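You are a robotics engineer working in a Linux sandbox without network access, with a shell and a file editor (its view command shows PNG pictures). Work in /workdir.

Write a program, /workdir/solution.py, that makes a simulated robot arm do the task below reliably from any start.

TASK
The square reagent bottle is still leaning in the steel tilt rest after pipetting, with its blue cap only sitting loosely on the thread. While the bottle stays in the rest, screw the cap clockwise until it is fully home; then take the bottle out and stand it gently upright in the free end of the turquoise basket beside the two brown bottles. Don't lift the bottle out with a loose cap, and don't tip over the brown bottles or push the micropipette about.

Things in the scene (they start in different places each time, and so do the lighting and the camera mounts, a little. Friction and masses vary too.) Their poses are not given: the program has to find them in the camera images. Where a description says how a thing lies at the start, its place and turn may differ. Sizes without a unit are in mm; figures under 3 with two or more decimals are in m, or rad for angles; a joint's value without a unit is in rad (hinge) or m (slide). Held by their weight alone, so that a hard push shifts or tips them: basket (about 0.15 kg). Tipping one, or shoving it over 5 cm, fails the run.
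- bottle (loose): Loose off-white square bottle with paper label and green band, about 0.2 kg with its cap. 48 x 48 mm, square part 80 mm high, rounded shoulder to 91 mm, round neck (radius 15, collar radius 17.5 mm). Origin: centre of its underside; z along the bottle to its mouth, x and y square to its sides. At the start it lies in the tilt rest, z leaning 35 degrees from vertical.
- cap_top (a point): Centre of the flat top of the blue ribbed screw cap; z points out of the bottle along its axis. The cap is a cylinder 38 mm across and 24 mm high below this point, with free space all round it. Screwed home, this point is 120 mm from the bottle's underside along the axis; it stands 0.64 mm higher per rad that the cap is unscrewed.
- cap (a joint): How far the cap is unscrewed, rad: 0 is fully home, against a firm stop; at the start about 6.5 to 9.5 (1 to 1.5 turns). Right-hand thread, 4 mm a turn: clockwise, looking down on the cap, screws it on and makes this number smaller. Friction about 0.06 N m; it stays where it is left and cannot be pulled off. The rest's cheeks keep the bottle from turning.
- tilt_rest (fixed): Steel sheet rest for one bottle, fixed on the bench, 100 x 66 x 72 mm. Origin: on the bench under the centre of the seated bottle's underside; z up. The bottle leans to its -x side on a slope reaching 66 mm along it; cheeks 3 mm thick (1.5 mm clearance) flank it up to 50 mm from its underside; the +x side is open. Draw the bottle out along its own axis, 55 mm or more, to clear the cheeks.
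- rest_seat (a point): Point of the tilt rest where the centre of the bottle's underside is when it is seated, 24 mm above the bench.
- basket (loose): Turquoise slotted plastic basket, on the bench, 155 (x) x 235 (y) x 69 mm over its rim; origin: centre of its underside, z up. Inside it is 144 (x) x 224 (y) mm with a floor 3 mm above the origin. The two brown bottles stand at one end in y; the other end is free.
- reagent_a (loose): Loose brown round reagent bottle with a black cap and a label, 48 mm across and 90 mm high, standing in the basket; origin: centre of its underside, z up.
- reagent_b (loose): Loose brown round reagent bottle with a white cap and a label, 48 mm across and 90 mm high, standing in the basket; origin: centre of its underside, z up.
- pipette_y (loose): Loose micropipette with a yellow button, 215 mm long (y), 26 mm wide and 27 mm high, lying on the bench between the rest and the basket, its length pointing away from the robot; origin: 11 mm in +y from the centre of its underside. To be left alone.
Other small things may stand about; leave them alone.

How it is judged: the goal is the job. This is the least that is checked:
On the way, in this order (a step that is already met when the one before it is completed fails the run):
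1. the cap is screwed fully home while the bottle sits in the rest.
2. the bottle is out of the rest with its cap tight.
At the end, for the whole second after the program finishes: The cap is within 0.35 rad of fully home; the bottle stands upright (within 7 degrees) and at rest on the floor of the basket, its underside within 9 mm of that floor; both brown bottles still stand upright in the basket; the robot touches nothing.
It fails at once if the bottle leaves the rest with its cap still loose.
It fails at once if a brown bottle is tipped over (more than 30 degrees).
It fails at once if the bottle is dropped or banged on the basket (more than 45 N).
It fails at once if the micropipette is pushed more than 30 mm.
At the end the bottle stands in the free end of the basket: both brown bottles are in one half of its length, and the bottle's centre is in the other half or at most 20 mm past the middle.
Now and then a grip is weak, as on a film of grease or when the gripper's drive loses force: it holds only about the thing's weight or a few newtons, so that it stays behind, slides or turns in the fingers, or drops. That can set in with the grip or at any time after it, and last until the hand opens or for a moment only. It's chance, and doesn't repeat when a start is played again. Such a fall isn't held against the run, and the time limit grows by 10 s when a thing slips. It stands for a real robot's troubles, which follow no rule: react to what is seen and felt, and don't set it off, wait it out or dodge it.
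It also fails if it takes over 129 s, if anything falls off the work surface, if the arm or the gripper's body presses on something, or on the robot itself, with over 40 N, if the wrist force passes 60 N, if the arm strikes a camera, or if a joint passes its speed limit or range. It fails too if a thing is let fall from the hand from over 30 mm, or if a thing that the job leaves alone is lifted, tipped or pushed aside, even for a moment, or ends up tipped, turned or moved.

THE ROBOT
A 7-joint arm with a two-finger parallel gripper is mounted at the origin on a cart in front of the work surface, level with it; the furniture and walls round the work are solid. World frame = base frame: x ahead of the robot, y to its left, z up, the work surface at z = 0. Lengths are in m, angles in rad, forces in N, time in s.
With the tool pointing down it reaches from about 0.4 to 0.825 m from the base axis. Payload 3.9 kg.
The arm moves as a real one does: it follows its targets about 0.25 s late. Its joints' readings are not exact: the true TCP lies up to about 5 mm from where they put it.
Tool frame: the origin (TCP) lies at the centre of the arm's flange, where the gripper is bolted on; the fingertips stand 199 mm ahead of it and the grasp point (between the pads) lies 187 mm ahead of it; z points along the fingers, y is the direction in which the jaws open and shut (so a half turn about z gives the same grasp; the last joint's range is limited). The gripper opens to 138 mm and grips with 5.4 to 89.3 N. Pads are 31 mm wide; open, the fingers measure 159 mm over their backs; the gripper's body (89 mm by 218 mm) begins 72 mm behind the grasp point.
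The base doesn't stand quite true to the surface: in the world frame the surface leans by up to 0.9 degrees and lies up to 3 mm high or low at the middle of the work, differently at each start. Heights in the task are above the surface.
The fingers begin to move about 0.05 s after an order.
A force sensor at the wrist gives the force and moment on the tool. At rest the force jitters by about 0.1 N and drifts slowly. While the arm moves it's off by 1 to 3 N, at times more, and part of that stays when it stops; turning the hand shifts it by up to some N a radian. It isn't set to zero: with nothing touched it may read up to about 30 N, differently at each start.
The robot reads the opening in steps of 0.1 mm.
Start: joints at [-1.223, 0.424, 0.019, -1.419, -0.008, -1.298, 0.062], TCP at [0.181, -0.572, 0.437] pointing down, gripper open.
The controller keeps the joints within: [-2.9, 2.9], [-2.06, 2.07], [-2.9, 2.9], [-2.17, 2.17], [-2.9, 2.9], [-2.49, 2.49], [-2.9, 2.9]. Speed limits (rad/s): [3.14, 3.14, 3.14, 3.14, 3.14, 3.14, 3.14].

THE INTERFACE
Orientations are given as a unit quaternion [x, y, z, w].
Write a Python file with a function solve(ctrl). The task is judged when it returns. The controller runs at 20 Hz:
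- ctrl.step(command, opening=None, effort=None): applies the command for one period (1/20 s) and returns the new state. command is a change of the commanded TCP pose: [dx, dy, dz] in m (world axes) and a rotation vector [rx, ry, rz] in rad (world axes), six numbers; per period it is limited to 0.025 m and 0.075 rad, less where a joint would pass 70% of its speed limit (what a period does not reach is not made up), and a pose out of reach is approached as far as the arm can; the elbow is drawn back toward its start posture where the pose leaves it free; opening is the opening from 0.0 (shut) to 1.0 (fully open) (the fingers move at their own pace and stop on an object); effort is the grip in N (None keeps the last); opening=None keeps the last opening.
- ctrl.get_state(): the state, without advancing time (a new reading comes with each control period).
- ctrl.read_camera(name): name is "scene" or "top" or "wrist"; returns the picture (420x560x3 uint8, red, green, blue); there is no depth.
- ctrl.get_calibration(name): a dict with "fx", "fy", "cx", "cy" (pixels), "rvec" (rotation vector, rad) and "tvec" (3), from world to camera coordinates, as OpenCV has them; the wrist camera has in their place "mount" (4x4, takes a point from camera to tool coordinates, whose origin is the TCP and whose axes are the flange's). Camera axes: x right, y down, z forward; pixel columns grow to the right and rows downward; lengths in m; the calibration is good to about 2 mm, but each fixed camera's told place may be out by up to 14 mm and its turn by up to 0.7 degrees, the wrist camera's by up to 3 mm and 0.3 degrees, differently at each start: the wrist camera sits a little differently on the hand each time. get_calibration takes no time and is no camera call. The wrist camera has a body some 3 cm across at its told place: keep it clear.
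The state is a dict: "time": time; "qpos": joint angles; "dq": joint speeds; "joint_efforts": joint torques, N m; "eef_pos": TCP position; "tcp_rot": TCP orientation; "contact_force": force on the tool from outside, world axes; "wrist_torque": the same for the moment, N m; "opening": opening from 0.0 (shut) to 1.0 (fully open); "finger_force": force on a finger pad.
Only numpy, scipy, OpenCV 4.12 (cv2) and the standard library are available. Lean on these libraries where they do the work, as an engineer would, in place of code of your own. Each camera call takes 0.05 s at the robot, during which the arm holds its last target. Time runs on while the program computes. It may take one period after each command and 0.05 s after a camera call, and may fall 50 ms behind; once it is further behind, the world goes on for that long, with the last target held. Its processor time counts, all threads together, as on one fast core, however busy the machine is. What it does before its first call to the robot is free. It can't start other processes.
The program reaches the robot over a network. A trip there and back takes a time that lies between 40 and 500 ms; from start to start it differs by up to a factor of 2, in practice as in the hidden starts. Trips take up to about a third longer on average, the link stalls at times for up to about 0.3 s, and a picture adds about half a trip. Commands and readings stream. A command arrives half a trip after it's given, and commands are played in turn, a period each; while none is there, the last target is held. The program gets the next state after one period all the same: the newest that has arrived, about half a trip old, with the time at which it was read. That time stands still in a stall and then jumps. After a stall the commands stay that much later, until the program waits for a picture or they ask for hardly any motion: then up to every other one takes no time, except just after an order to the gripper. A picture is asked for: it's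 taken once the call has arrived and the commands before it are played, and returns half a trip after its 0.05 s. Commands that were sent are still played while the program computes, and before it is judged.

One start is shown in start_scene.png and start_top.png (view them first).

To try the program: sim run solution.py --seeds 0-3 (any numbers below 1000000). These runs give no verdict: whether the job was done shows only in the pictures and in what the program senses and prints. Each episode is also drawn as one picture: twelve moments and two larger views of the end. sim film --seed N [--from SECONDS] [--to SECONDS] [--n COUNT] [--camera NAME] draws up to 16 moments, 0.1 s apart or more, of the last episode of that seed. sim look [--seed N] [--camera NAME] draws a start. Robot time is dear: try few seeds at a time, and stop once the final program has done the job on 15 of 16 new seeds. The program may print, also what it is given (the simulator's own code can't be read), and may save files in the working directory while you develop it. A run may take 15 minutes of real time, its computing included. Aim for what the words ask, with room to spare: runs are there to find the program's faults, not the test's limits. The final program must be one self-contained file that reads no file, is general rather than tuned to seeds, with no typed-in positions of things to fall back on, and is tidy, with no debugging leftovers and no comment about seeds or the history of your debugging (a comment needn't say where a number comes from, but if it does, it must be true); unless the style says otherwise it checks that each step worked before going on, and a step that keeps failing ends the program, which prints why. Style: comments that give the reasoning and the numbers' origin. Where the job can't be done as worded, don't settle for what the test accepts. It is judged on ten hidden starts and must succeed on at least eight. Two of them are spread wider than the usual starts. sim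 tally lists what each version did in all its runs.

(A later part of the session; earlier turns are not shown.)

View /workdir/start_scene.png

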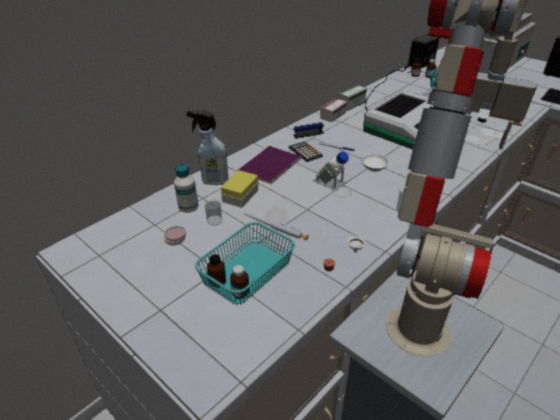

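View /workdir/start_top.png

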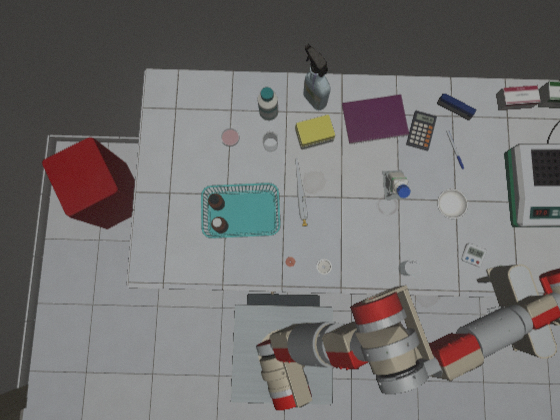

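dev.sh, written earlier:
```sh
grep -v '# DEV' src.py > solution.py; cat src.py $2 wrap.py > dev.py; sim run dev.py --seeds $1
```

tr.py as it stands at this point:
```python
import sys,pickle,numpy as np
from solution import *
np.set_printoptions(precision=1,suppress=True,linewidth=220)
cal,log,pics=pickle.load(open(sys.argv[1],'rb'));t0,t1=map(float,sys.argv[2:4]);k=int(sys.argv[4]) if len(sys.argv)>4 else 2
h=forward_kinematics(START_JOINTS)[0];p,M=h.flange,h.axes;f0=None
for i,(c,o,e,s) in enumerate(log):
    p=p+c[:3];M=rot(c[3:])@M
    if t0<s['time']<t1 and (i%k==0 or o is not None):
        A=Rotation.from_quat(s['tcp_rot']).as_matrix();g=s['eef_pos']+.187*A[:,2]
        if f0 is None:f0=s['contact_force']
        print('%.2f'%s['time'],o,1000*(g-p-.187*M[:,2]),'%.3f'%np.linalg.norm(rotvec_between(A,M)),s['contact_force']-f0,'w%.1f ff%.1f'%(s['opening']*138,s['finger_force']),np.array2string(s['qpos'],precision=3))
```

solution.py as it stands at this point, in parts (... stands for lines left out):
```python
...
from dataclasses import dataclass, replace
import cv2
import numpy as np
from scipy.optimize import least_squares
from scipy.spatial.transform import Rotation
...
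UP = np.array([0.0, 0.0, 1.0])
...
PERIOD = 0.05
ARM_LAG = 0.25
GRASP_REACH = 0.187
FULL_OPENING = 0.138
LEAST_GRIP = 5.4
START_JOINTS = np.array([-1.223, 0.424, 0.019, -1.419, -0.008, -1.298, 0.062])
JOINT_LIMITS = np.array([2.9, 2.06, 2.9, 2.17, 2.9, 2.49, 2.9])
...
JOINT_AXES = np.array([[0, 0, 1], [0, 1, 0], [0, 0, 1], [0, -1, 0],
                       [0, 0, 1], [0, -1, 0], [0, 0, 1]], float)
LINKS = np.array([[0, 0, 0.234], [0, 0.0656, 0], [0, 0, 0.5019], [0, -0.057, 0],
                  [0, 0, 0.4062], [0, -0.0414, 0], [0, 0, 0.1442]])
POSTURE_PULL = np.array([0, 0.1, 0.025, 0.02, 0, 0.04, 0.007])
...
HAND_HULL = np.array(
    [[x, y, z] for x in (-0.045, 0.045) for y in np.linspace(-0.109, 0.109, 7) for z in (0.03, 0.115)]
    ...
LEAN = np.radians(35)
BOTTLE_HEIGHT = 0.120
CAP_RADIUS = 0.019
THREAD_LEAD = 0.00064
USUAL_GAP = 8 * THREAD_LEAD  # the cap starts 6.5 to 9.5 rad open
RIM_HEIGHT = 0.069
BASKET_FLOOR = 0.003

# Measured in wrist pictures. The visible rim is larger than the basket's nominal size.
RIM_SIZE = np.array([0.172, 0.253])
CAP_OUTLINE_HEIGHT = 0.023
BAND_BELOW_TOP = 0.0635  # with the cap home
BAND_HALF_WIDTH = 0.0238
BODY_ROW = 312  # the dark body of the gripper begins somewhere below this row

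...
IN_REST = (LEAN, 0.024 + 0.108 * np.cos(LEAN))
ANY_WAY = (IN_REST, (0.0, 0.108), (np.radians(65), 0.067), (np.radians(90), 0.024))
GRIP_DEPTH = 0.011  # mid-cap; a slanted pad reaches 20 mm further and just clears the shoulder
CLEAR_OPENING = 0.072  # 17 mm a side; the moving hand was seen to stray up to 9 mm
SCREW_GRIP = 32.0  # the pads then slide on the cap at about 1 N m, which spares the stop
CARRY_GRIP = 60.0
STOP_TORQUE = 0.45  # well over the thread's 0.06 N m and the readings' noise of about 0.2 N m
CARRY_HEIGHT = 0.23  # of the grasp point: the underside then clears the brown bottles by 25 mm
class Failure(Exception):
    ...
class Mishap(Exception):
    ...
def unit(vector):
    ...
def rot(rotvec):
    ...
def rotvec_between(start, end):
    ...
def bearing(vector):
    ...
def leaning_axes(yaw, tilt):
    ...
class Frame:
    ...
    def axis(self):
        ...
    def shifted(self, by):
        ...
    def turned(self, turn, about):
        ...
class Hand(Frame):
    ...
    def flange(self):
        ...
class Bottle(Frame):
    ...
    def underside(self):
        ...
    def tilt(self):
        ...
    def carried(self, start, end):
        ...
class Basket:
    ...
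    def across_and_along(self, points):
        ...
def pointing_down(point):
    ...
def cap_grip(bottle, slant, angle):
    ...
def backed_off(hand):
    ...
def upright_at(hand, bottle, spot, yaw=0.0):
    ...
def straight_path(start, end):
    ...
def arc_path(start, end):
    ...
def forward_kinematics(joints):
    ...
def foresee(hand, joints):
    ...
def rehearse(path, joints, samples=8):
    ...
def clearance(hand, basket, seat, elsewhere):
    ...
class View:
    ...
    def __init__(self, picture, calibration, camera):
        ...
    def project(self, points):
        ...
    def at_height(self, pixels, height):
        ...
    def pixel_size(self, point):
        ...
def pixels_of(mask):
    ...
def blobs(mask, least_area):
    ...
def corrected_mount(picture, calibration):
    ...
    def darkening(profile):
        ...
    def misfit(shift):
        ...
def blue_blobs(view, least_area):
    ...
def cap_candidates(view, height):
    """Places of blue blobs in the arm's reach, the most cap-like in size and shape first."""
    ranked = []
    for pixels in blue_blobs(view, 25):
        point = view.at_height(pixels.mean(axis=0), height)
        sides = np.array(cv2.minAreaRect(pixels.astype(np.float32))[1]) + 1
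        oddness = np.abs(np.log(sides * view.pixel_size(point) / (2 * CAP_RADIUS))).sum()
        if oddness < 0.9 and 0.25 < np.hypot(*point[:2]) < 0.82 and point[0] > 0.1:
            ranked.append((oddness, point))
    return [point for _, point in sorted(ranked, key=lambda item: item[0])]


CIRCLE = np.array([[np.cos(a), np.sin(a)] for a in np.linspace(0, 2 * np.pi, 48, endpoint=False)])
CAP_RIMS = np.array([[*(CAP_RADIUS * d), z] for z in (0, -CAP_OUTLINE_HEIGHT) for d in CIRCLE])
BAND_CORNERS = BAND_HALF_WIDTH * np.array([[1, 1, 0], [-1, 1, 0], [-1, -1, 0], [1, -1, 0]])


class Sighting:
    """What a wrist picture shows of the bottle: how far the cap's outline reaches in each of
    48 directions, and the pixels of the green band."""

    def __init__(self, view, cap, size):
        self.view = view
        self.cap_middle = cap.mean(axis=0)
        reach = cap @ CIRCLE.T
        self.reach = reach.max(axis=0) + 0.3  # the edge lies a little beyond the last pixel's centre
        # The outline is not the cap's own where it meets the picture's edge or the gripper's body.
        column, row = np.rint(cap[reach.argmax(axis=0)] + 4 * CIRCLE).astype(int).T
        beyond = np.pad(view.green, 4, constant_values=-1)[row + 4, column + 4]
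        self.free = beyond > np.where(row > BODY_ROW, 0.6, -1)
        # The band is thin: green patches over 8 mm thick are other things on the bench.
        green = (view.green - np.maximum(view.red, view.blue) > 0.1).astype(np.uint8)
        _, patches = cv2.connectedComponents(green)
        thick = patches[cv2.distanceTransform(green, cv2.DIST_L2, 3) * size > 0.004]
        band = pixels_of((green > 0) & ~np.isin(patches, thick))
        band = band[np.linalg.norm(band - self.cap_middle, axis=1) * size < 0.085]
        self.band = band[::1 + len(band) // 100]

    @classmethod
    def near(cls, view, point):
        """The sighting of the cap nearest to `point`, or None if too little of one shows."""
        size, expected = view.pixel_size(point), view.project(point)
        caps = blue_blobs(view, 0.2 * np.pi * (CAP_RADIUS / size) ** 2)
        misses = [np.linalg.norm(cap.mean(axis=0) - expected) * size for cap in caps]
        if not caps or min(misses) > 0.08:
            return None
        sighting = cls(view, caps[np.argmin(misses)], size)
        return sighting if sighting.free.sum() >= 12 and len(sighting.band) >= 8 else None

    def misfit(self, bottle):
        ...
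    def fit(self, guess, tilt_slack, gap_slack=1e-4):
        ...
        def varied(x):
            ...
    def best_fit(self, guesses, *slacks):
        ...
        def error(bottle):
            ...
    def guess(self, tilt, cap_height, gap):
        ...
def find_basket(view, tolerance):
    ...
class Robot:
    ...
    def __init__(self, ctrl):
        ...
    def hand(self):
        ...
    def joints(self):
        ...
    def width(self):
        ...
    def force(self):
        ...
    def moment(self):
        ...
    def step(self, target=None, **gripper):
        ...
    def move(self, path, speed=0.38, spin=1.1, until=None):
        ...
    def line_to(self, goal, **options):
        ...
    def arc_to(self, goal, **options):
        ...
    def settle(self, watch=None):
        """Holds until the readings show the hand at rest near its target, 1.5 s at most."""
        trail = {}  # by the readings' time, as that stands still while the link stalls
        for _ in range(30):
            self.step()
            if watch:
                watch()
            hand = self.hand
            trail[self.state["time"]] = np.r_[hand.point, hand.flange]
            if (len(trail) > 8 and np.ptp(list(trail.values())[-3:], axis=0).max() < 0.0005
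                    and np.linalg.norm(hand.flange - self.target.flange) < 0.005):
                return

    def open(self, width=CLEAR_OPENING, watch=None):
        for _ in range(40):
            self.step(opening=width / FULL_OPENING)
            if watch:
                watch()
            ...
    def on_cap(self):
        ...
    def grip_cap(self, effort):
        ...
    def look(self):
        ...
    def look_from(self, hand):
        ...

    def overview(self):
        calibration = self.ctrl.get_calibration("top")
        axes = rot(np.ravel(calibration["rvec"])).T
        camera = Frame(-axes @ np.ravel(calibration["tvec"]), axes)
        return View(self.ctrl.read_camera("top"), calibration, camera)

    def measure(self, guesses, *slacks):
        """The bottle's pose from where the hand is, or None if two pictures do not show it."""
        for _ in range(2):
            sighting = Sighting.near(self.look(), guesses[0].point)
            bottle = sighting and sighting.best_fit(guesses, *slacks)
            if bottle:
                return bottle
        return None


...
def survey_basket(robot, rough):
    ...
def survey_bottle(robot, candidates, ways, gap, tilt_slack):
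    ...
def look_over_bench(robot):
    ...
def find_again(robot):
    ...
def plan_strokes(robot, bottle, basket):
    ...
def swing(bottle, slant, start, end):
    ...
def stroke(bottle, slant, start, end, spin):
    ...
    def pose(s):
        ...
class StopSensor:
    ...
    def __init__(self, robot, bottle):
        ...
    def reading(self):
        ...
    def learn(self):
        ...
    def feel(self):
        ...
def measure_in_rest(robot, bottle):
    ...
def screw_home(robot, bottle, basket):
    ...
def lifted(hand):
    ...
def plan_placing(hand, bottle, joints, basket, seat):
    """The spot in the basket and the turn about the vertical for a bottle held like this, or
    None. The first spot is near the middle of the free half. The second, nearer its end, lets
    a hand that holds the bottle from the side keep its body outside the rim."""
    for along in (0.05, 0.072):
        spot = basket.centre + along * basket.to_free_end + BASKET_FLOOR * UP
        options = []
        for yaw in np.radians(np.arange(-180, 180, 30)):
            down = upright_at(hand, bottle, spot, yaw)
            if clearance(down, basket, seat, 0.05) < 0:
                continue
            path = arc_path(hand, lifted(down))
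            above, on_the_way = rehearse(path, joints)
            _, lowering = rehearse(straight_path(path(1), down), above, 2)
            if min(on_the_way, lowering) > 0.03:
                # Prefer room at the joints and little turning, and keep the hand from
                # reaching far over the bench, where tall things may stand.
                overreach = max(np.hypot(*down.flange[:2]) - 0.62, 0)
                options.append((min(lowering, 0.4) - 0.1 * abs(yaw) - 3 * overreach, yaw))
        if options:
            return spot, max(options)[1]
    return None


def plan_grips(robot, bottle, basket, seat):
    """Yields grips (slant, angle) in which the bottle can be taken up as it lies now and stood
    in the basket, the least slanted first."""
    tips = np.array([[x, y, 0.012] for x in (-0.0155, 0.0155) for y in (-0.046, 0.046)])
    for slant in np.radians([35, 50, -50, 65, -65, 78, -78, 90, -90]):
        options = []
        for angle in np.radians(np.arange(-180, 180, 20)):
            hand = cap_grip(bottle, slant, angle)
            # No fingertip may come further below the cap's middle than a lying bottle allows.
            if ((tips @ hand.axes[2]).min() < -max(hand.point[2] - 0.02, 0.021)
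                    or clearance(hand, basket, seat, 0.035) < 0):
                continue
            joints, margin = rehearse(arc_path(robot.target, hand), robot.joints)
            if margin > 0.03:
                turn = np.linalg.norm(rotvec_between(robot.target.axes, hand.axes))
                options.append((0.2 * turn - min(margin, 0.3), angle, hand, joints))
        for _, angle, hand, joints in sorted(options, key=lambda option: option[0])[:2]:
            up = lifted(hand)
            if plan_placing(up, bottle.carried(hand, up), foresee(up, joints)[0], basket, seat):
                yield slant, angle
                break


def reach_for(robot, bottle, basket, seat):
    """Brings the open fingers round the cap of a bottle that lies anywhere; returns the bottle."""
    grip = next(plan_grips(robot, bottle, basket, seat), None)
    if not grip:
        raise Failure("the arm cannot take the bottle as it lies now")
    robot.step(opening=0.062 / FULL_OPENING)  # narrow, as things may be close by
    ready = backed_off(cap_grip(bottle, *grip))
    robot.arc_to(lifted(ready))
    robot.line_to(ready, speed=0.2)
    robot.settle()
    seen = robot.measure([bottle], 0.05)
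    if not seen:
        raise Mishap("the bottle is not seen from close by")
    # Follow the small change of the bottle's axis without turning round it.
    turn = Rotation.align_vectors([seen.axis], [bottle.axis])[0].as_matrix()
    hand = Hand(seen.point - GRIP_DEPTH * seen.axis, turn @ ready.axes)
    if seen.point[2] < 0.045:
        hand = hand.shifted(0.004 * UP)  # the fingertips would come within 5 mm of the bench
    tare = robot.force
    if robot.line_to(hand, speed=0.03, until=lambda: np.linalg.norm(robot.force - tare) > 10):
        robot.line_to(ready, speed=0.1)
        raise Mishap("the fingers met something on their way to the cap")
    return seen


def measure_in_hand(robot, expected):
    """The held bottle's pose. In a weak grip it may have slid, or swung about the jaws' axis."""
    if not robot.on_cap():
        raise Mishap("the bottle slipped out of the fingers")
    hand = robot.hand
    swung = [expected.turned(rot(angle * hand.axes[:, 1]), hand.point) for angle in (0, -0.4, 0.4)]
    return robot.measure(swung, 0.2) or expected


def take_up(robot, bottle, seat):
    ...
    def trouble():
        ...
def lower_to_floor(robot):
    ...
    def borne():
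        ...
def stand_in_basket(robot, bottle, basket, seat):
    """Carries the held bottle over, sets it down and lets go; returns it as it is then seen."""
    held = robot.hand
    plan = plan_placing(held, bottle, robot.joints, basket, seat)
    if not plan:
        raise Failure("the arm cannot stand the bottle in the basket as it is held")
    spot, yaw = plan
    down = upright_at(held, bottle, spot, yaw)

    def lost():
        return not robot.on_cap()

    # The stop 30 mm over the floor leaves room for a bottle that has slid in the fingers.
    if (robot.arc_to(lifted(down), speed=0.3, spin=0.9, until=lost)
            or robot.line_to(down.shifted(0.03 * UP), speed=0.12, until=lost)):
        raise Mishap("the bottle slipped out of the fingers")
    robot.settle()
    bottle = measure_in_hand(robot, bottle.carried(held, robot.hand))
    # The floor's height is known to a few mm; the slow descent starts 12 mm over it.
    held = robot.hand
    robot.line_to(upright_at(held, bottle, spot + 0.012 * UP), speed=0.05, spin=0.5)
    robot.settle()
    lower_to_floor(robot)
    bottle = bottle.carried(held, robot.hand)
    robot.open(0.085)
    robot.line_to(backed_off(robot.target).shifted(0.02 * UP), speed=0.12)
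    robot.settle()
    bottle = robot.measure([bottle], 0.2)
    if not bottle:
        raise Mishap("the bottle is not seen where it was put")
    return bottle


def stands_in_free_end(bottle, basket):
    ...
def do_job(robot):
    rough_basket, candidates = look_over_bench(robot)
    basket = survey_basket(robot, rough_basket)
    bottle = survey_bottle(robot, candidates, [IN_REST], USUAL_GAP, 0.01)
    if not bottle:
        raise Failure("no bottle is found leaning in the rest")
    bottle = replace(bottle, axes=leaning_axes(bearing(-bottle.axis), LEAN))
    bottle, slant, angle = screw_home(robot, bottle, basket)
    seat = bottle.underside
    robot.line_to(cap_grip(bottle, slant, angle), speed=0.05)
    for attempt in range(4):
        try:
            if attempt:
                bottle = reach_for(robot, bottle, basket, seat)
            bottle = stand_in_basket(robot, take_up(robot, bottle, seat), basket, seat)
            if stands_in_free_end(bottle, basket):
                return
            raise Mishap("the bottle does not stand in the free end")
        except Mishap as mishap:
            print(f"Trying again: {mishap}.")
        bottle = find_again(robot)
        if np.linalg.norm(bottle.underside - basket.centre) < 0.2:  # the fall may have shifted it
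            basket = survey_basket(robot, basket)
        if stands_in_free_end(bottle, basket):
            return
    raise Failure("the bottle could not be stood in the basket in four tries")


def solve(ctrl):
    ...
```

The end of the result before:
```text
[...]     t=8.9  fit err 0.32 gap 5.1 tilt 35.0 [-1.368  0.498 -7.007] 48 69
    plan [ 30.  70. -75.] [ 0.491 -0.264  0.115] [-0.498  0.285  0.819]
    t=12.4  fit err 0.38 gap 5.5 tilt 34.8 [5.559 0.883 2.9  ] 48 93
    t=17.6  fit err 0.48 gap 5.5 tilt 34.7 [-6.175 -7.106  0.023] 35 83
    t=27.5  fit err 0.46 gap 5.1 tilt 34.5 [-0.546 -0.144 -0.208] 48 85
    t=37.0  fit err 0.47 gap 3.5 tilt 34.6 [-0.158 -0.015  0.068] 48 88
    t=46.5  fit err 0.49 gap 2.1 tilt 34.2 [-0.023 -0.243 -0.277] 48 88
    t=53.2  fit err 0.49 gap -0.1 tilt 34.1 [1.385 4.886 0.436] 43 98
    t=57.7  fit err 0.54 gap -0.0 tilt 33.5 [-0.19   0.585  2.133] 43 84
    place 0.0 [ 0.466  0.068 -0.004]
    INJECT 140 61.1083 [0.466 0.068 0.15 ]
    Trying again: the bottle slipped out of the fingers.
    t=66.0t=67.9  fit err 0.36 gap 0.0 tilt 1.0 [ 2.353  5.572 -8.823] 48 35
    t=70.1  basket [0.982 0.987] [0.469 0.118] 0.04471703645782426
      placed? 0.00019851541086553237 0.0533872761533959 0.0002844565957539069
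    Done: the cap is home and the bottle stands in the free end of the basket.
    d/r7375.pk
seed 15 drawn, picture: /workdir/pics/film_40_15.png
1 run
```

```bash
cd /workdir; python3 - <<'E'
import pickle,cv2,numpy as np
ims=[]
for f,idx in (('d/r197.pk',[10,11,12]),('d/r6917.pk',[11,12,14])):
    cal,log,pics=pickle.load(open(f,'rb'));ims.append(np.hstack([pics[i][1][...,::-1] for i in idx]));print([round(p[2]['time'],1) for p in pics])
cv2.imwrite('m.png',np.vstack(ims))
E
```

View /workdir/m.png

```text
[0.4, 1.0, 5.0, 8.2, 11.9, 17.4, 27.8, 37.6, 47.5, 56.0, 63.0, 65.6, 71.9, 72.5, 78.8, 81.0]
[0.3, 0.7, 3.8, 7.9, 11.0, 16.2, 26.3, 36.0, 45.6, 51.2, 55.7, 62.3, 64.5, 67.4, 72.1, 72.5, 77.2, 79.7, 83.2, 88.3, 88.7, 93.4, 95.8, 99.2, 104.5, 104.9, 109.6, 112.1, 115.6]
```

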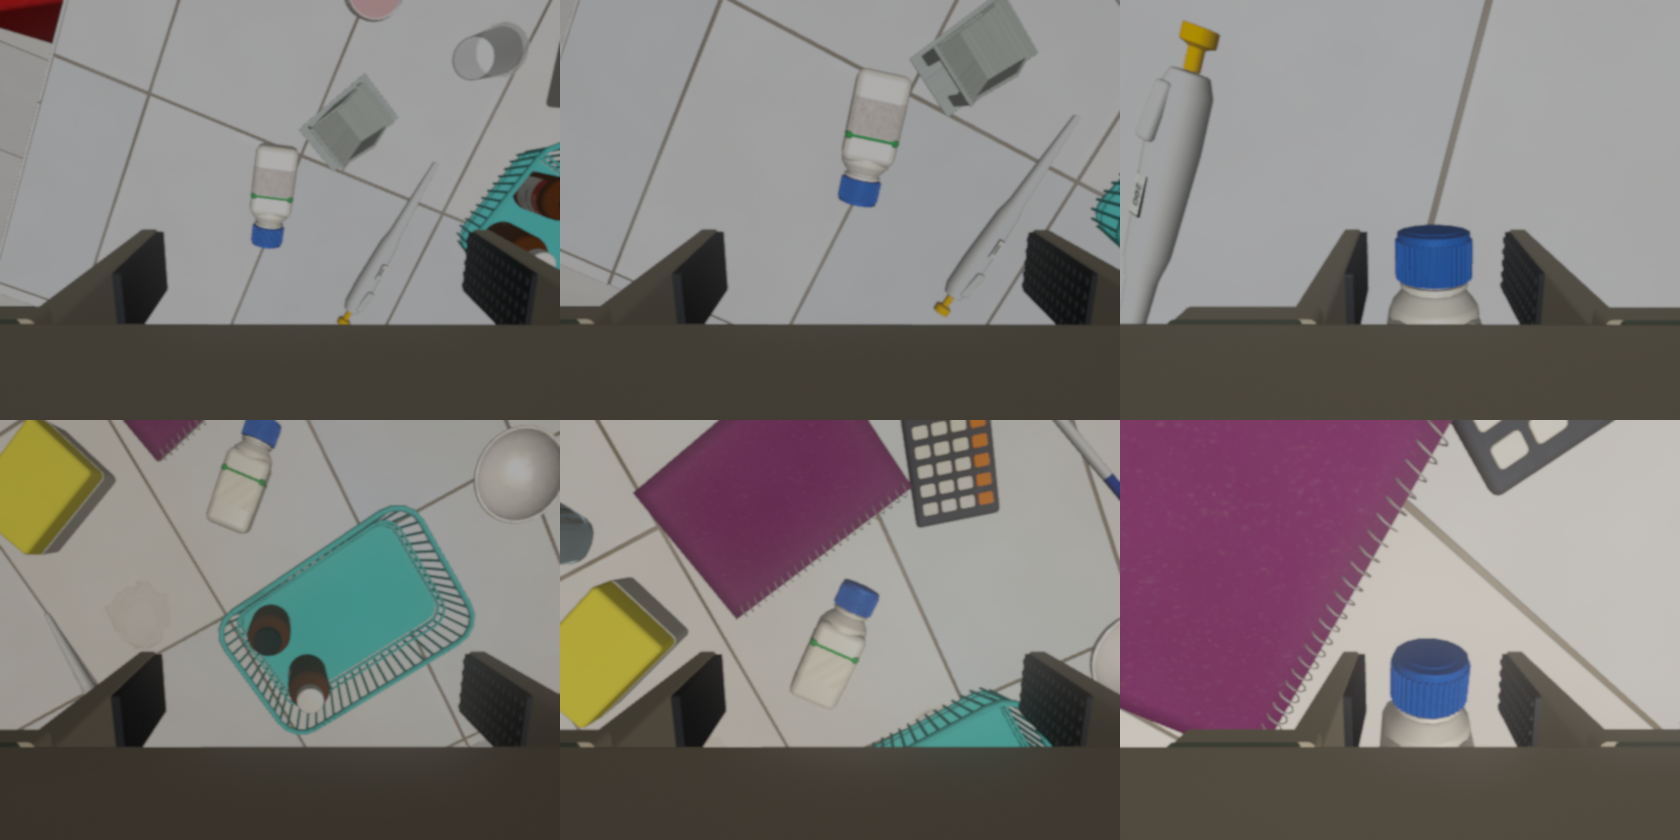

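```bash
cd /workdir; grep -v '# DEV' src.py > solution.py; cat > eps.py <<'E'
import pickle,glob,numpy as np,solution as S
from solution import *
np.set_printoptions(precision=1,suppress=True,linewidth=200)
data=[]
for f in sorted(glob.glob('d/r*.pk')):
    cal,log,pics=pickle.load(open(f,'rb'));m=corrected_mount(pics[0][1],cal['wrist']);L=[]
    for n,im,s in pics[3:]:
        if n!='wrist':continue
        A=Rotation.from_quat(s['tcp_rot']).as_matrix();L.append((View(im,cal['wrist'],Frame(s['eef_pos']+A@m.point,A@m.axes)),s['eef_pos']+.187*A[:,2],A,s['opening']*138))
    data.append((f,L))
for eps,r,h,hb,hw in [(0,19,23,63.5,23.8),(.5,19,23,63.5,23.8),(0,18.5,22.5,63,23.5),(0,18.5,22.5,62,23.2),(.3,18.7,23,63,23.5),(.3,18.5,22.5,62.5,23.3),(0,18.3,22,62,23)]:
    S.CAP_RIMS=np.array([[*(r*1e-3*d),z] for z in (0,-h*1e-3) for d in CIRCLE]);S.BAND_BELOW_TOP=hb*1e-3;S.BAND_CORNERS=hw*1e-3*np.array([[1,1,0],[-1,1,0],[-1,-1,0],[1,-1,0]])
    def near(v,p):
        s=Sighting.near(v,p);s.reach=s.reach+eps;return s
    out=[];ly=[]
    for f,L in data:
        v,g,A,o=L[0];si=near(v,np.r_[g[:2],.115]);b=si.fit(si.guess(*IN_REST,USUAL_GAP),.01);z=[(b.point-b.gap*b.axis)[2]*1000-122.3]
        b=replace(b,axes=leaning_axes(bearing(-b.axis),LEAN))
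        rest=[l for l in L[1:] if 60<l[3]<75 and np.linalg.norm(l[1]-b.point)<.07]
        for l in (rest[0],rest[2],rest[-1]):
            si=near(l[0],b.point);c=si.fit(b,.015,.004);z.append((c.point-c.gap*c.axis)[2]*1000-122.3)
        z+=[c.gap*1000,np.degrees(c.tilt),np.abs(si.misfit(c)).mean()*10]
        v,g,A,o=L[-1]
        if 80<o<90:
            si=near(v,g+.045*A[:,2]);c=si.best_fit([Bottle(g+.045*A[:,2]-.01*UP,leaning_axes(y,0)) for y in (0,.4,.8,1.2)],.2);z+=[np.degrees(c.tilt),c.underside[2]*1000-3]
        else: z+=[np.nan]*2
        out.append(z)
        if f in('d/r197.pk','d/r6917.pk'):
            v,g,A,o=L[-1 if '197' in f else -2];si=near(v,np.r_[g[:2],.05]);c=si.best_fit([si.guess(*w,0) for w in ANY_WAY],.2);ly.append(c.point[2]*1000-24)
    print((eps,r,h,hb,hw),np.nanmean(out,0),'sd',np.nanstd(out,0),np.array(ly))
print('z: survey, back, grip, home | gap home, tilt, err*10 | final tilt, final z')
E
python3 eps.py
```

```text
(0, 19, 23, 63.5, 23.8) [-9.3 -4.7 -4.8 -5.   0.2 34.8  5.1  1.7 -5.3] sd [2.9 3.  2.9 2.9 0.5 0.3 0.4 1.  3.2] [-17.  -16.6]
(0.5, 19, 23, 63.5, 23.8) [-5.6 -2.1 -3.1 -2.9 -0.4 34.6  5.2  1.2 -3.7] sd [2.9 3.1 2.9 2.9 0.5 0.4 0.4 0.6 3.1] [-11.6 -13.7]
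(0, 18.5, 22.5, 63, 23.5) [-3.4  0.1 -1.  -0.  -1.1 34.6  5.2  1.2 -2.2] sd [3.  3.2 3.  2.9 0.5 0.3 0.4 0.5 3.1] [-10.6 -11.7]
(0, 18.5, 22.5, 62, 23.2) [-2.2 -0.7 -1.8 -0.9  0.1 34.8  5.2  1.7 -1.7] sd [2.9 3.1 3.  2.9 0.5 0.3 0.4 1.  3. ] [-5.3 -7.6]
(0.3, 18.7, 23, 63, 23.5) [-3.8 -1.  -2.1 -1.6 -0.4 34.8  5.3  1.3 -2.6] sd [2.9 3.1 2.9 2.9 0.5 0.3 0.4 0.9 3.1] [-10.4 -10.9]
(0.3, 18.5, 22.5, 62.5, 23.3) [-0.5  1.2 -0.5  0.8 -0.9 34.7  5.2  1.2 -0.9] sd [2.9 3.2 3.  2.9 0.5 0.4 0.4 0.5 3. ] [-5.9 -7.9]
(0, 18.3, 22, 62, 23) [ 0.6  1.9  0.2  1.8 -0.8 34.6  5.1  1.2 -0.2] sd [2.9 3.3 3.1 2.9 0.5 0.4 0.4 0.6 3. ] [-4.9 -6.2]
z: survey, back, grip, home | gap home, tilt, err*10 | final tilt, final z
```

```bash
cd /workdir; python3 - <<'E'
s=open('src.py').read()
def rep(a,b,new):
    global s
    i=s.index(a);j=s.index(b,i);s=s[:i]+new+s[j:]
def sub(a,new):
    global s
    assert s.count(a)==1,a;s=s.replace(a,new)
rep("# Measured in wrist pictures.","BODY_ROW",'''# Measured in wrist pictures. The visible rim is larger than the basket's nominal size. The
# bottle's figures are the ones with which fits from 0.18 to 0.3 m away give the cap's true
# height on average; the ribbed, bevelled cap looks a little smaller than it is.
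RIM_SIZE = np.array([0.172, 0.253])
CAP_OUTLINE_RADIUS = 0.0184
CAP_OUTLINE_HEIGHT = 0.0224
BAND_BELOW_TOP = 0.0617  # with the cap home
BAND_HALF_WIDTH = 0.0231
''')
sub("CAP_RIMS = np.array([[*(CAP_RADIUS * d), z] for z in (0, -CAP_OUTLINE_HEIGHT) for d in CIRCLE])","CAP_RIMS = np.array([[*(CAP_OUTLINE_RADIUS * d), z] for z in (0, -CAP_OUTLINE_HEIGHT) for d in CIRCLE])")
sub("    def near(cls, view, point):","    def near(cls, view, point, need_band=True):")
sub("        return sighting if sighting.free.sum() >= 12 and len(sighting.band) >= 8 else None","        enough = sighting.free.sum() >= 12 and (len(sighting.band) >= 8 or not need_band)\n        return sighting if enough else None")
sub('''    def measure(self, guesses, *slacks):
        """The bottle's pose from where the hand is, or None if two pictures do not show it."""''','''    def measure(self, guesses, *slacks, need_band=True):
        """The bottle's pose from where the hand is, or None if two pictures do not show it.
        In grips of negative slant the gripper's body hides the band, and the cap must do."""''')
sub("Sighting.near(self.look(), guesses[0].point)","Sighting.near(self.look(), guesses[0].point, need_band)")
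sub("robot.measure([bottle], 0.05)","robot.measure([bottle], 0.05, need_band=False)")
sub("robot.measure(swung, 0.2)","robot.measure(swung, 0.2, need_band=False)")
sub("robot.measure([bottle], 0.2)","robot.measure([bottle], 0.2, need_band=False)")
open('src.py','w').write(s)
E
echo 48 112 95 > inj.txt; for s in 13 14 16; do sh dev.sh $s inj.py | grep -v -e 'stroke' ; done
```

```text
seed 13: ran (66.74 s, 0.2 s of it while the program computed)
  peaks (forces smoothed over 0.04 s; joint_speed as a share of its limit): {'wrist_N': 19.29, 'joint_speed': 0.35}
  printed:
      basket [0.998 0.996] [ 0.553 -0.129] 0.06271351878965349
    t=5.0  basket [0.988 0.986] [ 0.538 -0.135] 0.04464530265680636
    t=8.2  fit err 0.31 gap 5.1 tilt 35.2 [1.456 0.273 3.769] 48 86
    plan [ 30.  80. -55.] [0.523 0.192 0.126] [-0.512  0.259  0.819]
    t=11.9  fit err 0.38 gap 5.1 tilt 34.9 [ 1.877 -0.094  0.81 ] 48 84
    t=17.4  fit err 0.48 gap 5.8 tilt 34.3 [-1.007  0.557  0.36 ] 46 89
    t=27.6  fit err 0.47 gap 4.6 tilt 34.5 [ 0.115  1.02  -0.629] 46 90
    t=37.4  fit err 0.47 gap 3.2 tilt 34.6 [0.468 0.364 0.256] 47 92
    t=47.3  fit err 0.50 gap 1.7 tilt 34.8 [-0.116  0.008 -0.014] 46 93
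    t=55.3  fit err 0.50 gap -0.2 tilt 34.7 [-0.287 -1.52   0.65 ] 48 95
    INJECT 48 57.8167 [0.503 0.202 0.16 ]
    Trying again: the bottle stuck or stayed behind.
    t=62.5t=65.1  fit err 0.37 gap 0.0 tilt 86.3 [-18.466 -14.065 -99.702] 48 84
      placed? 0.1254909728471712 -0.3365030396036166 0.02053264515990227
    Stopped: the arm cannot take the bottle as it lies now.
    d/r197.pk
seed 13 drawn, picture: /workdir/pics/film_41_13.png
1 run
seed 14: ran (91.42 s, 0.86 s of it while the program computed)
  peaks (forces smoothed over 0.04 s; joint_speed as a share of its limit): {'wrist_N': 19.68, 'joint_speed': 0.48}
  printed:
      basket [0.998 0.995] [ 0.446 -0.293] 0.06411166311805062
    t=3.8  basket [0.986 0.991] [ 0.449 -0.303] 0.043097822145947644
    t=7.9  fit err 0.31 gap 5.1 tilt 36.0 [0.175 0.874 0.704] 48 92
    plan [ 30.  80. -80.] [0.503 0.314 0.123] [-0.515 -0.253  0.819]
    t=11.1  fit err 0.35 gap 6.1 tilt 35.2 [0.903 4.115 3.251] 48 79
    t=16.5  fit err 0.46 gap 6.2 tilt 34.7 [-0.988 -2.218 -1.224] 48 92
    t=26.6  fit err 0.47 gap 4.7 tilt 35.0 [ 0.035 -0.332 -0.263] 48 94
    t=36.6  fit err 0.49 gap 2.8 tilt 34.9 [ 0.068 -0.058 -0.053] 48 97
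    t=46.5  fit err 0.50 gap 1.0 tilt 34.9 [-0.437  0.752  0.047] 48 97
    t=51.7  fit err 0.47 gap 0.7 tilt 34.9 [0.184 1.013 0.785] 48 93
    t=55.8  fit err 0.44 gap -0.0 tilt 35.3 [-0.326  0.187  1.84 ] 48 87
    place 0.0 [ 0.454 -0.353 -0.002]
    INJECT 112 57.975 [ 0.573 -0.042  0.23 ]
    Trying again: the bottle slipped out of the fingers.
    t=62.4t=64.6  fit err 0.45 gap 0.0 tilt 90.2 [ -13.498    1.348 -105.254] 48 69
    t=67.4  basket [0.993 0.991] [ 0.448 -0.303] 0.044636779150053485
      placed? -0.1477685937029892 -0.03986257777547293 0.02090239837544405
    regrip [ -78. -180.] [ 0.668 -0.341  0.017] [ 0.639 -0.769 -0.004]
    t=72.1  fit err 0.84 gap 0.0 tilt 96.7 [-1.932  0.852  3.75 ] 48 0
    t=77.7  fit err 0.74 gap 0.0 tilt 92.4 [ 3.049 -3.373  6.473] 48 0
    place 90.0 [ 0.453 -0.353 -0.   ]
    t=83.2  fit err 0.40 gap 0.0 tilt 0.8 [-2.181 -1.399  1.435] 48 0
      floor 10.10112416350057 0.02019469026548673
    t=89.9  fit err 0.33 gap 0.0 tilt 0.2 [ 1.705  1.332 -0.606] 48 0
      placed? -0.0024918219234203757 0.048338279277022916 0.009396032491677003
    Done: the cap is home and the bottle stands in the free end of the basket.
    d/r6917.pk
seed 14 drawn, picture: /workdir/pics/film_42_14.png
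1 run
seed 16: ran (108.82 s, 1.18 s of it while the program computed)
  peaks (forces smoothed over 0.04 s; joint_speed as a share of its limit): {'wrist_N': 48.88, 'joint_speed': 0.43}
  printed:
      basket [0.999 0.997] [ 0.55  -0.197] 0.07259106174115215
    t=4.7  basket [0.998 0.995] [ 0.561 -0.181] 0.04920317799563258
    t=8.4  fit err 0.30 gap 5.1 tilt 34.8 [1.    0.013 3.52 ] 48 80
    plan [ 30.  80. -60.] [0.481 0.218 0.126] [-0.559  0.129  0.819]
    t=11.8  fit err 0.36 gap 4.9 tilt 34.7 [2.355 0.823 1.258] 48 77
    t=17.5  fit err 0.44 gap 5.6 tilt 34.6 [-0.997 -1.539 -0.306] 47 91
    t=27.3  fit err 0.45 gap 4.4 tilt 35.1 [-1.799 -2.166 -1.32 ] 47 92
    t=37.4  fit err 0.44 gap 3.1 tilt 34.9 [0.979 0.455 0.324] 45 98
    t=46.0  fit err 0.50 gap 0.4 tilt 34.6 [0.555 3.828 1.213] 48 90
    t=50.6  fit err 0.49 gap -0.0 tilt 34.3 [2.054 0.597 3.222] 48 87
    place 59.99999999999999 [ 0.569 -0.23   0.002]
    INJECT 95 51.7333 [0.478 0.199 0.233]
    Trying again: the bottle slipped out of the fingers.
    t=56.4t=59.0  fit err 0.35 gap -0.0 tilt 72.4 [-12.199  -1.489 -63.18 ] 48 98
      placed? -0.05091018910452835 -0.25396291077424993 0.024220339399842673
    regrip [35.  0.] [0.556 0.191 0.059] [-0.153  0.941  0.302]
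    t=64.3  fit err 0.49 gap -0.0 tilt 71.5 [ 1.164 -0.006  3.578] 48 90
    Trying again: the fingers met something on their way to the cap.
    t=72.6t=74.6  fit err 0.37 gap -0.0 tilt 72.3 [-12.239  -1.139 -63.614] 48 100
      placed? -0.05023153366453903 -0.2564768835323221 0.023612228432788637
    regrip [35.  0.] [0.556 0.193 0.059] [-0.15   0.941  0.304]
    t=80.2  fit err 0.50 gap -0.0 tilt 71.5 [ 2.067 -2.049  3.853] 48 88
    Trying again: the fingers met something on their way to the cap.
    t=88.4t=90.5  fit err 0.36 gap -0.0 tilt 72.9 [-12.279  -1.071 -63.507] 48 98
      placed? -0.050791204971817744 -0.254242898704442 0.024872729823240104
    regrip [35.  0.] [0.556 0.191 0.059] [-0.152  0.944  0.294]
    t=96.1  fit err 0.50 gap -0.0 tilt 71.3 [ 1.331 -0.208  4.039] 48 87
    Trying again: the fingers met something on their way to the cap.
    t=105.2t=107.3  fit err 0.37 gap 0.0 tilt 72.4 [-12.328  -1.195 -64.003] 48 99
      placed? -0.05028903218921013 -0.2560461248339354 0.023447332557166814
    Stopped: the bottle could not be stood in the basket in four tries.
    d/r2198.pk
seed 16 drawn, picture: /workdir/pics/film_43_16.png
1 run
```

```bash
cd /workdir; python3 - <<'E'
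import pickle,cv2,numpy as np
ims=[]
for f,idx in (('d/r2198.pk',[10,11,12]),('d/r6917.pk',[-4,-3,-1])):
    cal,log,pics=pickle.load(open(f,'rb'));ims.append(np.hstack([pics[i][1][...,::-1] for i in idx]))
cv2.imwrite('m.png',np.vstack(ims))
E
sed -i 's/import sys,pickle/import sys,pickle/' tr.py; python3 tr.py d/r2198.pk 64.3 68.5 3
```

View /workdir/m.png

```text
64.49 None [-0.2  0.2 -1. ] 0.001 [0. 0. 0.] w62.0 ff0.0 [ 0.862  0.801 -0.264 -1.496 -0.406 -1.218  2.265]
64.63 None [-0.3  1.3  0.7] 0.002 [-0.  -0.1  0.1] w62.0 ff0.0 [ 0.862  0.8   -0.264 -1.497 -0.406 -1.219  2.265]
64.79 None [-0.8  3.5  3.4] 0.004 [-0.1 -0.2  0.1] w62.0 ff0.0 [ 0.862  0.8   -0.263 -1.497 -0.406 -1.219  2.265]
64.94 None [-1.3  6.1  6.7] 0.007 [-0.3  0.1  0.1] w62.0 ff0.0 [ 0.86   0.799 -0.261 -1.497 -0.408 -1.219  2.266]
65.09 None [-1.9  8.1  9.4] 0.009 [-0.   0.1  0.3] w62.0 ff0.0 [ 0.858  0.799 -0.258 -1.499 -0.409 -1.219  2.268]
65.24 None [-2.7  8.9 11.5] 0.010 [-0.5 -0.  -0.1] w62.0 ff0.0 [ 0.853  0.799 -0.256 -1.502 -0.411 -1.218  2.27 ]
65.39 None [-2.2 10.  12.7] 0.011 [ 0.2 -0.6 -0.5] w62.0 ff0.0 [ 0.848  0.799 -0.253 -1.505 -0.413 -1.21   2.272]
65.54 None [-1.9 10.5 13.7] 0.011 [-0.2 -0.5 -0. ] w62.0 ff0.0 [ 0.842  0.799 -0.25  -1.51  -0.414 -1.203  2.274]
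65.69 None [-1.6 10.9 14.8] 0.012 [-0.2  0.  -0.1] w62.0 ff0.0 [ 0.836  0.799 -0.248 -1.514 -0.415 -1.196  2.275]
65.84 None [-1.4 11.5 15. ] 0.014 [-1.7  4.2  7.2] w62.0 ff4.0 [ 0.831  0.802 -0.246 -1.517 -0.417 -1.19   2.275]
65.99 None [-2.7 15.2 16.5] 0.031 [-1.5  4.7 14.2] w62.0 ff7.2 [ 0.836  0.804 -0.244 -1.521 -0.423 -1.188  2.269]
66.14 None [-2.5 14.4 15.5] 0.030 [-3.5 11.2 23.4] w62.0 ff12.3 [ 0.833  0.804 -0.241 -1.521 -0.425 -1.189  2.269]
66.29 None [-1.7 10.8 11. ] 0.027 [-7.4 16.5 33.9] w62.0 ff18.6 [ 0.831  0.803 -0.239 -1.521 -0.426 -1.189  2.27 ]
66.44 None [-0.1  3.5  2.3] 0.017 [-12.2  18.2  40.8] w62.2 ff22.6 [ 0.828  0.804 -0.236 -1.519 -0.425 -1.191  2.27 ]
66.59 None [ 1.5 -4.4 -7.2] 0.012 [-13.3  18.7  43.2] w62.2 ff23.9 [ 0.827  0.804 -0.234 -1.519 -0.426 -1.192  2.271]
66.74 None [  2.4  -9.1 -13.1] 0.013 [-13.4  17.1  43.2] w62.2 ff23.6 [ 0.827  0.804 -0.233 -1.519 -0.429 -1.193  2.272]
66.89 None [  2.3 -10.1 -14.4] 0.015 [-4.9 12.9 30.5] w62.0 ff15.9 [ 0.828  0.804 -0.231 -1.521 -0.435 -1.194  2.273]
66.99 1.0 [  1.9  -9.6 -14. ] 0.021 [ 0.9  4.7 14.5] w62.0 ff6.1 [ 0.831  0.803 -0.229 -1.525 -0.443 -1.194  2.275]
67.04 1.0 [  1.7  -9.4 -13.8] 0.021 [2.1 1.  8.3] w62.0 ff3.1 [ 0.832  0.803 -0.229 -1.524 -0.443 -1.195  2.275]
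67.09 1.0 [ -1.2  -8.4 -15.4] 0.012 [-2.   1.3 -2.1] w62.0 ff0.0 [ 0.831  0.803 -0.226 -1.525 -0.435 -1.197  2.285]
67.13 1.0 [ -2.4  -9.  -15.1] 0.016 [-0.2 -0.8 -1.7] w62.0 ff0.0 [ 0.832  0.804 -0.226 -1.525 -0.435 -1.202  2.284]
67.19 1.0 [ -2.1  -8.  -12.4] 0.019 [ 0.3 -2.   0.6] w62.0 ff0.0 [ 0.832  0.801 -0.225 -1.521 -0.436 -1.209  2.28 ]
67.24 1.0 [-1.3 -6.5 -9.7] 0.014 [-0.2 -0.7  0.3] w62.0 ff0.0 [ 0.832  0.799 -0.224 -1.516 -0.436 -1.213  2.282]
67.29 1.0 [-0.9 -5.4 -7.4] 0.011 [-0.7  0.  -0.5] w62.0 ff0.0 [ 0.832  0.796 -0.223 -1.513 -0.436 -1.217  2.283]
67.34 1.0 [-0.6 -4.4 -5.7] 0.009 [-0.5 -0.3 -0.3] w65.1 ff0.0 [ 0.833  0.794 -0.222 -1.511 -0.436 -1.22   2.284]
67.39 1.0 [-0.5 -3.3 -4.3] 0.007 [ 0.2 -0.2 -0. ] w74.9 ff0.0 [ 0.834  0.793 -0.222 -1.509 -0.436 -1.223  2.285]
67.44 1.0 [-0.4 -2.4 -3.3] 0.005 [ 0.4  0.  -0.1] w87.2 ff0.0 [ 0.834  0.791 -0.221 -1.508 -0.436 -1.224  2.286]
67.49 1.0 [-0.4 -1.8 -2.6] 0.004 [-0.4 -0.1  0.2] w100.4 ff0.0 [ 0.834  0.79  -0.221 -1.507 -0.436 -1.225  2.287]
67.54 1.0 [-0.4 -1.3 -2. ] 0.003 [ 0.  -0.3 -0.1] w113.9 ff0.0 [ 0.835  0.79  -0.22  -1.507 -0.436 -1.226  2.287]
67.59 1.0 [-0.5 -0.9 -1.7] 0.003 [ 0.  -0.4 -0.2] w127.2 ff0.0 [ 0.835  0.789 -0.22  -1.506 -0.436 -1.227  2.288]
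67.64 None [-0.5 -0.6 -1.6] 0.003 [-0.2 -0.8 -0. ] w134.3 ff0.0 [ 0.835  0.788 -0.219 -1.506 -0.436 -1.227  2.288]
67.79 None [-0.7  0.1 -7.9] 0.003 [-0.1 -0.5 -0.1] w137.9 ff0.0 [ 0.835  0.788 -0.218 -1.506 -0.436 -1.228  2.29 ]
67.94 None [ -0.6   0.5 -35.2] 0.002 [-0.2 -0.9 -0.2] w138.0 ff0.0 [ 0.835  0.787 -0.216 -1.505 -0.437 -1.228  2.29 ]
68.09 None [ -0.6   0.9 -83.2] 0.002 [-0.1 -0.6 -0.7] w138.0 ff0.0 [ 0.835  0.787 -0.215 -1.505 -0.439 -1.229  2.291]
68.24 None [  -1.     1.  -134.7] 0.001 [ 0.1 -0.2 -1. ] w138.0 ff0.0 [ 0.835  0.782 -0.214 -1.504 -0.439 -1.236  2.29 ]
68.39 None [  -0.7    0.7 -170.1] 0.002 [ 0.4  0.7 -1.9] w138.0 ff0.0 [ 0.833  0.762 -0.214 -1.492 -0.44  -1.264  2.275]
```

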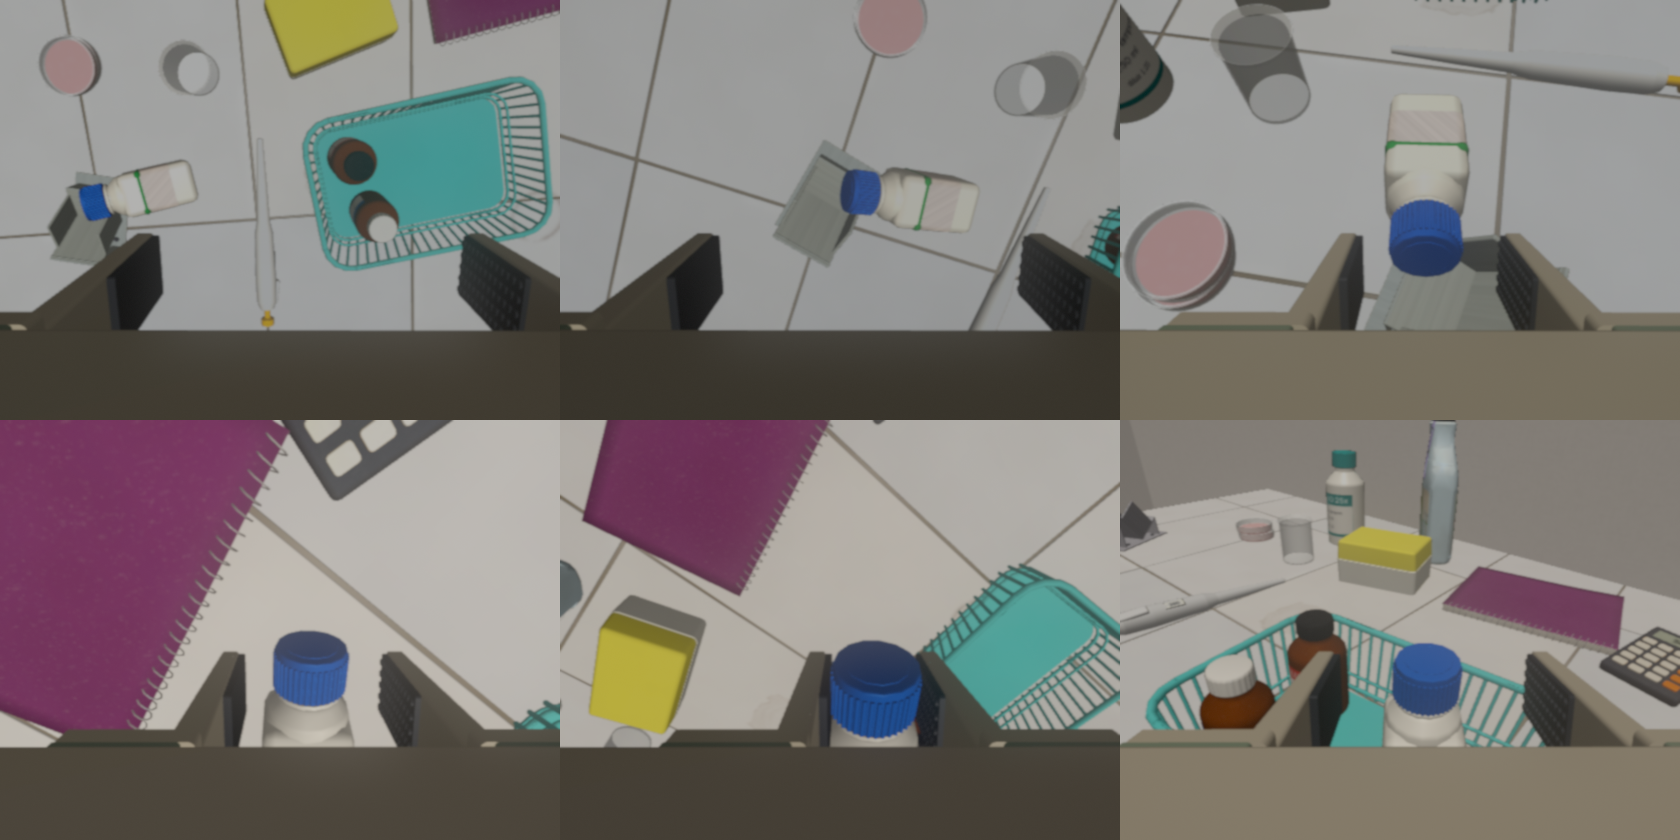

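```bash
cd /workdir; python3 - <<'E'
s=open('src.py').read()
def rep(a,b,new):
    global s
    i=s.index(a);j=s.index(b,i);s=s[:i]+new+s[j:]
def sub(a,new):
    global s
    assert s.count(a)==1,a;s=s.replace(a,new)
sub('''                    and np.linalg.norm(hand.flange - self.target.flange) < 0.005):
                return
''','''                    and np.linalg.norm(hand.flange - self.target.flange) < 0.005):
                return
        # A free hand that stays well off its target means that the controller dropped some motion.
        if not self.on_cap() and np.linalg.norm(self.hand.flange - self.target.flange) > 0.008:
            if np.abs(self.state["dq"]).max() < 0.05:
                print("RESYNC")  # DEV
                self.target = self.hand
''')
sub('''a hand that holds the bottle from the side keep its body outside the rim."""
    for along in (0.05, 0.072):''','''a hand that holds the bottle from the side keep its body outside the rim, low over the
    bench but still above the pipette (27 mm)."""
    for along, lowest in ((0.05, 0.05), (0.072, 0.0275)):''')
sub("clearance(down, basket, seat, 0.05) < 0","clearance(down, basket, seat, lowest) < 0")
sub("[35, 50, -50, 65, -65, 78, -78, 90, -90]","[35, 50, -50, 65, -65, 78, -78, 84, -84, 89, -89]")
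sub('''def reach_for(robot, bottle, basket, seat):
    """Brings the open fingers round the cap of a bottle that lies anywhere; returns the bottle."""
    grip = next(plan_grips(robot, bottle, basket, seat), None)
''','''def reach_for(robot, bottle, basket, seat, blocked):
    """Brings the open fingers round the cap of a bottle that lies anywhere; returns the bottle.
    `blocked` collects the directions from which the fingers met something, to try others."""
    grip = next((grip for grip in plan_grips(robot, bottle, basket, seat)
                 if all(cap_grip(bottle, *grip).axis @ way < np.cos(0.4) for way in blocked)), None)
''')
sub("0.062 / FULL_OPENING","0.056 / FULL_OPENING")
sub('''    if robot.line_to(hand, speed=0.03, until=lambda: np.linalg.norm(robot.force - tare) > 10):
        robot.line_to(ready, speed=0.1)
''','''    # Slowly, as a touch is acted on about 0.6 s late.
    if robot.line_to(hand, speed=0.014, until=lambda: np.linalg.norm(robot.force - tare) > 7):
        robot.line_to(ready, speed=0.1)
        blocked.append(hand.axis)
''')
sub("    seat = bottle.underside\n","    seat, blocked = bottle.underside, []\n")
sub("bottle = reach_for(robot, bottle, basket, seat)","bottle = reach_for(robot, bottle, basket, seat, blocked)")
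open('src.py','w').write(s)
E
grep -v '# DEV' src.py > solution.py; python3 off.py | tail -16
echo 48 95 > inj.txt; for s in 13 16; do sh dev.sh $s inj.py | grep -v -e 'stroke' | sed -n '1,2p;/INJECT/,$p' ; done
```

```text
nogrip [ 0.38 -0.15  0.02] [-0.95 -0.33  0.  ] [ 0.57 -0.33  0.  ]
nogrip [ 0.51 -0.19  0.02] [-0.15 -0.99  0.  ] [ 0.55 -0.33  0.  ]
nogrip [ 0.47 -0.03  0.02] [-0.99 -0.14  0.  ] [ 0.52 -0.33  0.  ]
nogrip [ 0.54 -0.17  0.02] [ 0.63 -0.78  0.  ] [ 0.56 -0.33  0.  ]
nogrip [ 0.46 -0.16  0.02] [-0.04 -1.    0.  ] [ 0.56 -0.33  0.  ]
nogrip [ 0.38 -0.09  0.02] [-0.81 -0.59  0.  ] [0.56 0.3  0.  ]
nogrip [ 0.42 -0.05  0.02] [-0.98  0.2   0.  ] [ 0.55 -0.33  0.  ]
nogrip [ 0.46 -0.04  0.02] [-0.98  0.19  0.  ] [0.54 0.3  0.  ]
nogrip [0.37 0.03 0.02] [-0.8  -0.61  0.  ] [0.57 0.3  0.  ]
nogrip [ 0.42 -0.02  0.02] [-0.96 -0.29  0.  ] [0.42 0.3  0.  ]
nogrip [ 0.6  -0.13  0.02] [ 0.83 -0.56  0.  ] [ 0.57 -0.33  0.  ]
nogrip [ 0.56 -0.17  0.02] [-0.74 -0.67  0.  ] [ 0.51 -0.33  0.  ]
nogrip [0.48 0.04 0.02] [-0.98 -0.19  0.  ] [ 0.47 -0.33  0.  ]
nogrip [ 0.5  -0.19  0.02] [-0.55 -0.84  0.  ] [ 0.5  -0.33  0.  ]
nogrip [ 0.38 -0.08  0.02] [-0.99  0.12  0.  ] [ 0.43 -0.33  0.  ]
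Counter({50: 37, None: 21, 78: 9, -50: 4, -78: 4, 65: 3, 89: 2}) 0.2805469512939453
seed 13: ran (93.1 s, 0.42 s of it while the program computed)
  peaks (forces smoothed over 0.04 s; joint_speed as a share of its limit): {'wrist_N': 19.39, 'joint_speed': 0.41}
    INJECT 48 57.8417 [0.503 0.201 0.16 ]
    Trying again: the bottle stuck or stayed behind.
    t=62.1t=64.8  fit err 0.39 gap 0.0 tilt 90.3 [ -14.397   -5.719 -104.246] 48 69
      placed? 0.1765148245968416 -0.2552285645548665 0.024301085525386037
    regrip [50.  0.] [0.473 0.253 0.018] [ 0.5    0.866 -0.005]
    t=70.8  fit err 0.59 gap 0.0 tilt 90.4 [ 0.93  -1.426  5.847] 48 93
    t=78.1  fit err 0.72 gap 0.0 tilt 88.8 [1.437 0.983 2.455] 48 100
    place 0.0 [ 0.528 -0.184 -0.003]
    t=83.9  fit err 0.65 gap 0.0 tilt 1.9 [-0.632 -0.358 -0.83 ] 48 93
      floor 13.653502896885927 0.016973451327433622
    t=91.6  fit err 0.51 gap 0.0 tilt 0.7 [1.176 0.675 1.152] 48 92
      placed? -0.0010343975441989544 0.04928700499930466 0.008257194032593354
    Done: the cap is home and the bottle stands in the free end of the basket.
    d/r197.pk
seed 13 drawn, picture: /workdir/pics/film_44_13.png
1 run
seed 16: ran (92.58 s, 0.86 s of it while the program computed)
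  peaks (forces smoothed over 0.04 s; joint_speed as a share of its limit): {'wrist_N': 17.72, 'joint_speed': 0.4}
    INJECT 95 51.4833 [0.478 0.198 0.233]
    Trying again: the bottle slipped out of the fingers.
    t=56.2t=58.5  fit err 0.43 gap 0.0 tilt 0.4 [ 6.171  1.594 -4.351] 48 26
      placed? -0.057830073244472126 -0.25870345920789434 -0.0006923013382414966
    regrip [ 35. 160.] [0.582 0.084 0.118] [0.006 0.003 1.   ]
    t=62.3  fit err 0.43 gap 0.0 tilt 2.8 [-2.578  0.057  2.072] 48 100
    t=69.3  fit err 0.43 gap 0.0 tilt 1.8 [2.665 0.745 1.973] 48 89
    place 59.99999999999999 [ 0.569 -0.23   0.002]
    t=73.9  fit err 0.54 gap 0.0 tilt 2.6 [-2.301 -1.978 -1.942] 48 97
      floor 10.460474266755627 0.017469026548672564
    t=81.1  fit err 0.72 gap 0.1 tilt 12.7 [ -4.704 -13.353  -4.992] 48 76
      placed? -0.004754041901843923 0.04043241260957081 0.005384456677867577
    Trying again: the bottle does not stand in the free end.
    t=86.1t=88.8  fit err 0.38 gap 0.0 tilt 0.7 [ 8.025 -2.075  4.125] 48 34
    t=91.1  basket [0.996 0.994] [ 0.561 -0.179] 0.04596716630977873
      placed? 0.0026902224591297532 0.056032514910586924 0.008431662078267566
    Done: the cap is home and the bottle stands in the free end of the basket.
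    d/r2198.pk
seed 16 drawn, picture: /workdir/pics/film_45_16.png
1 run
```

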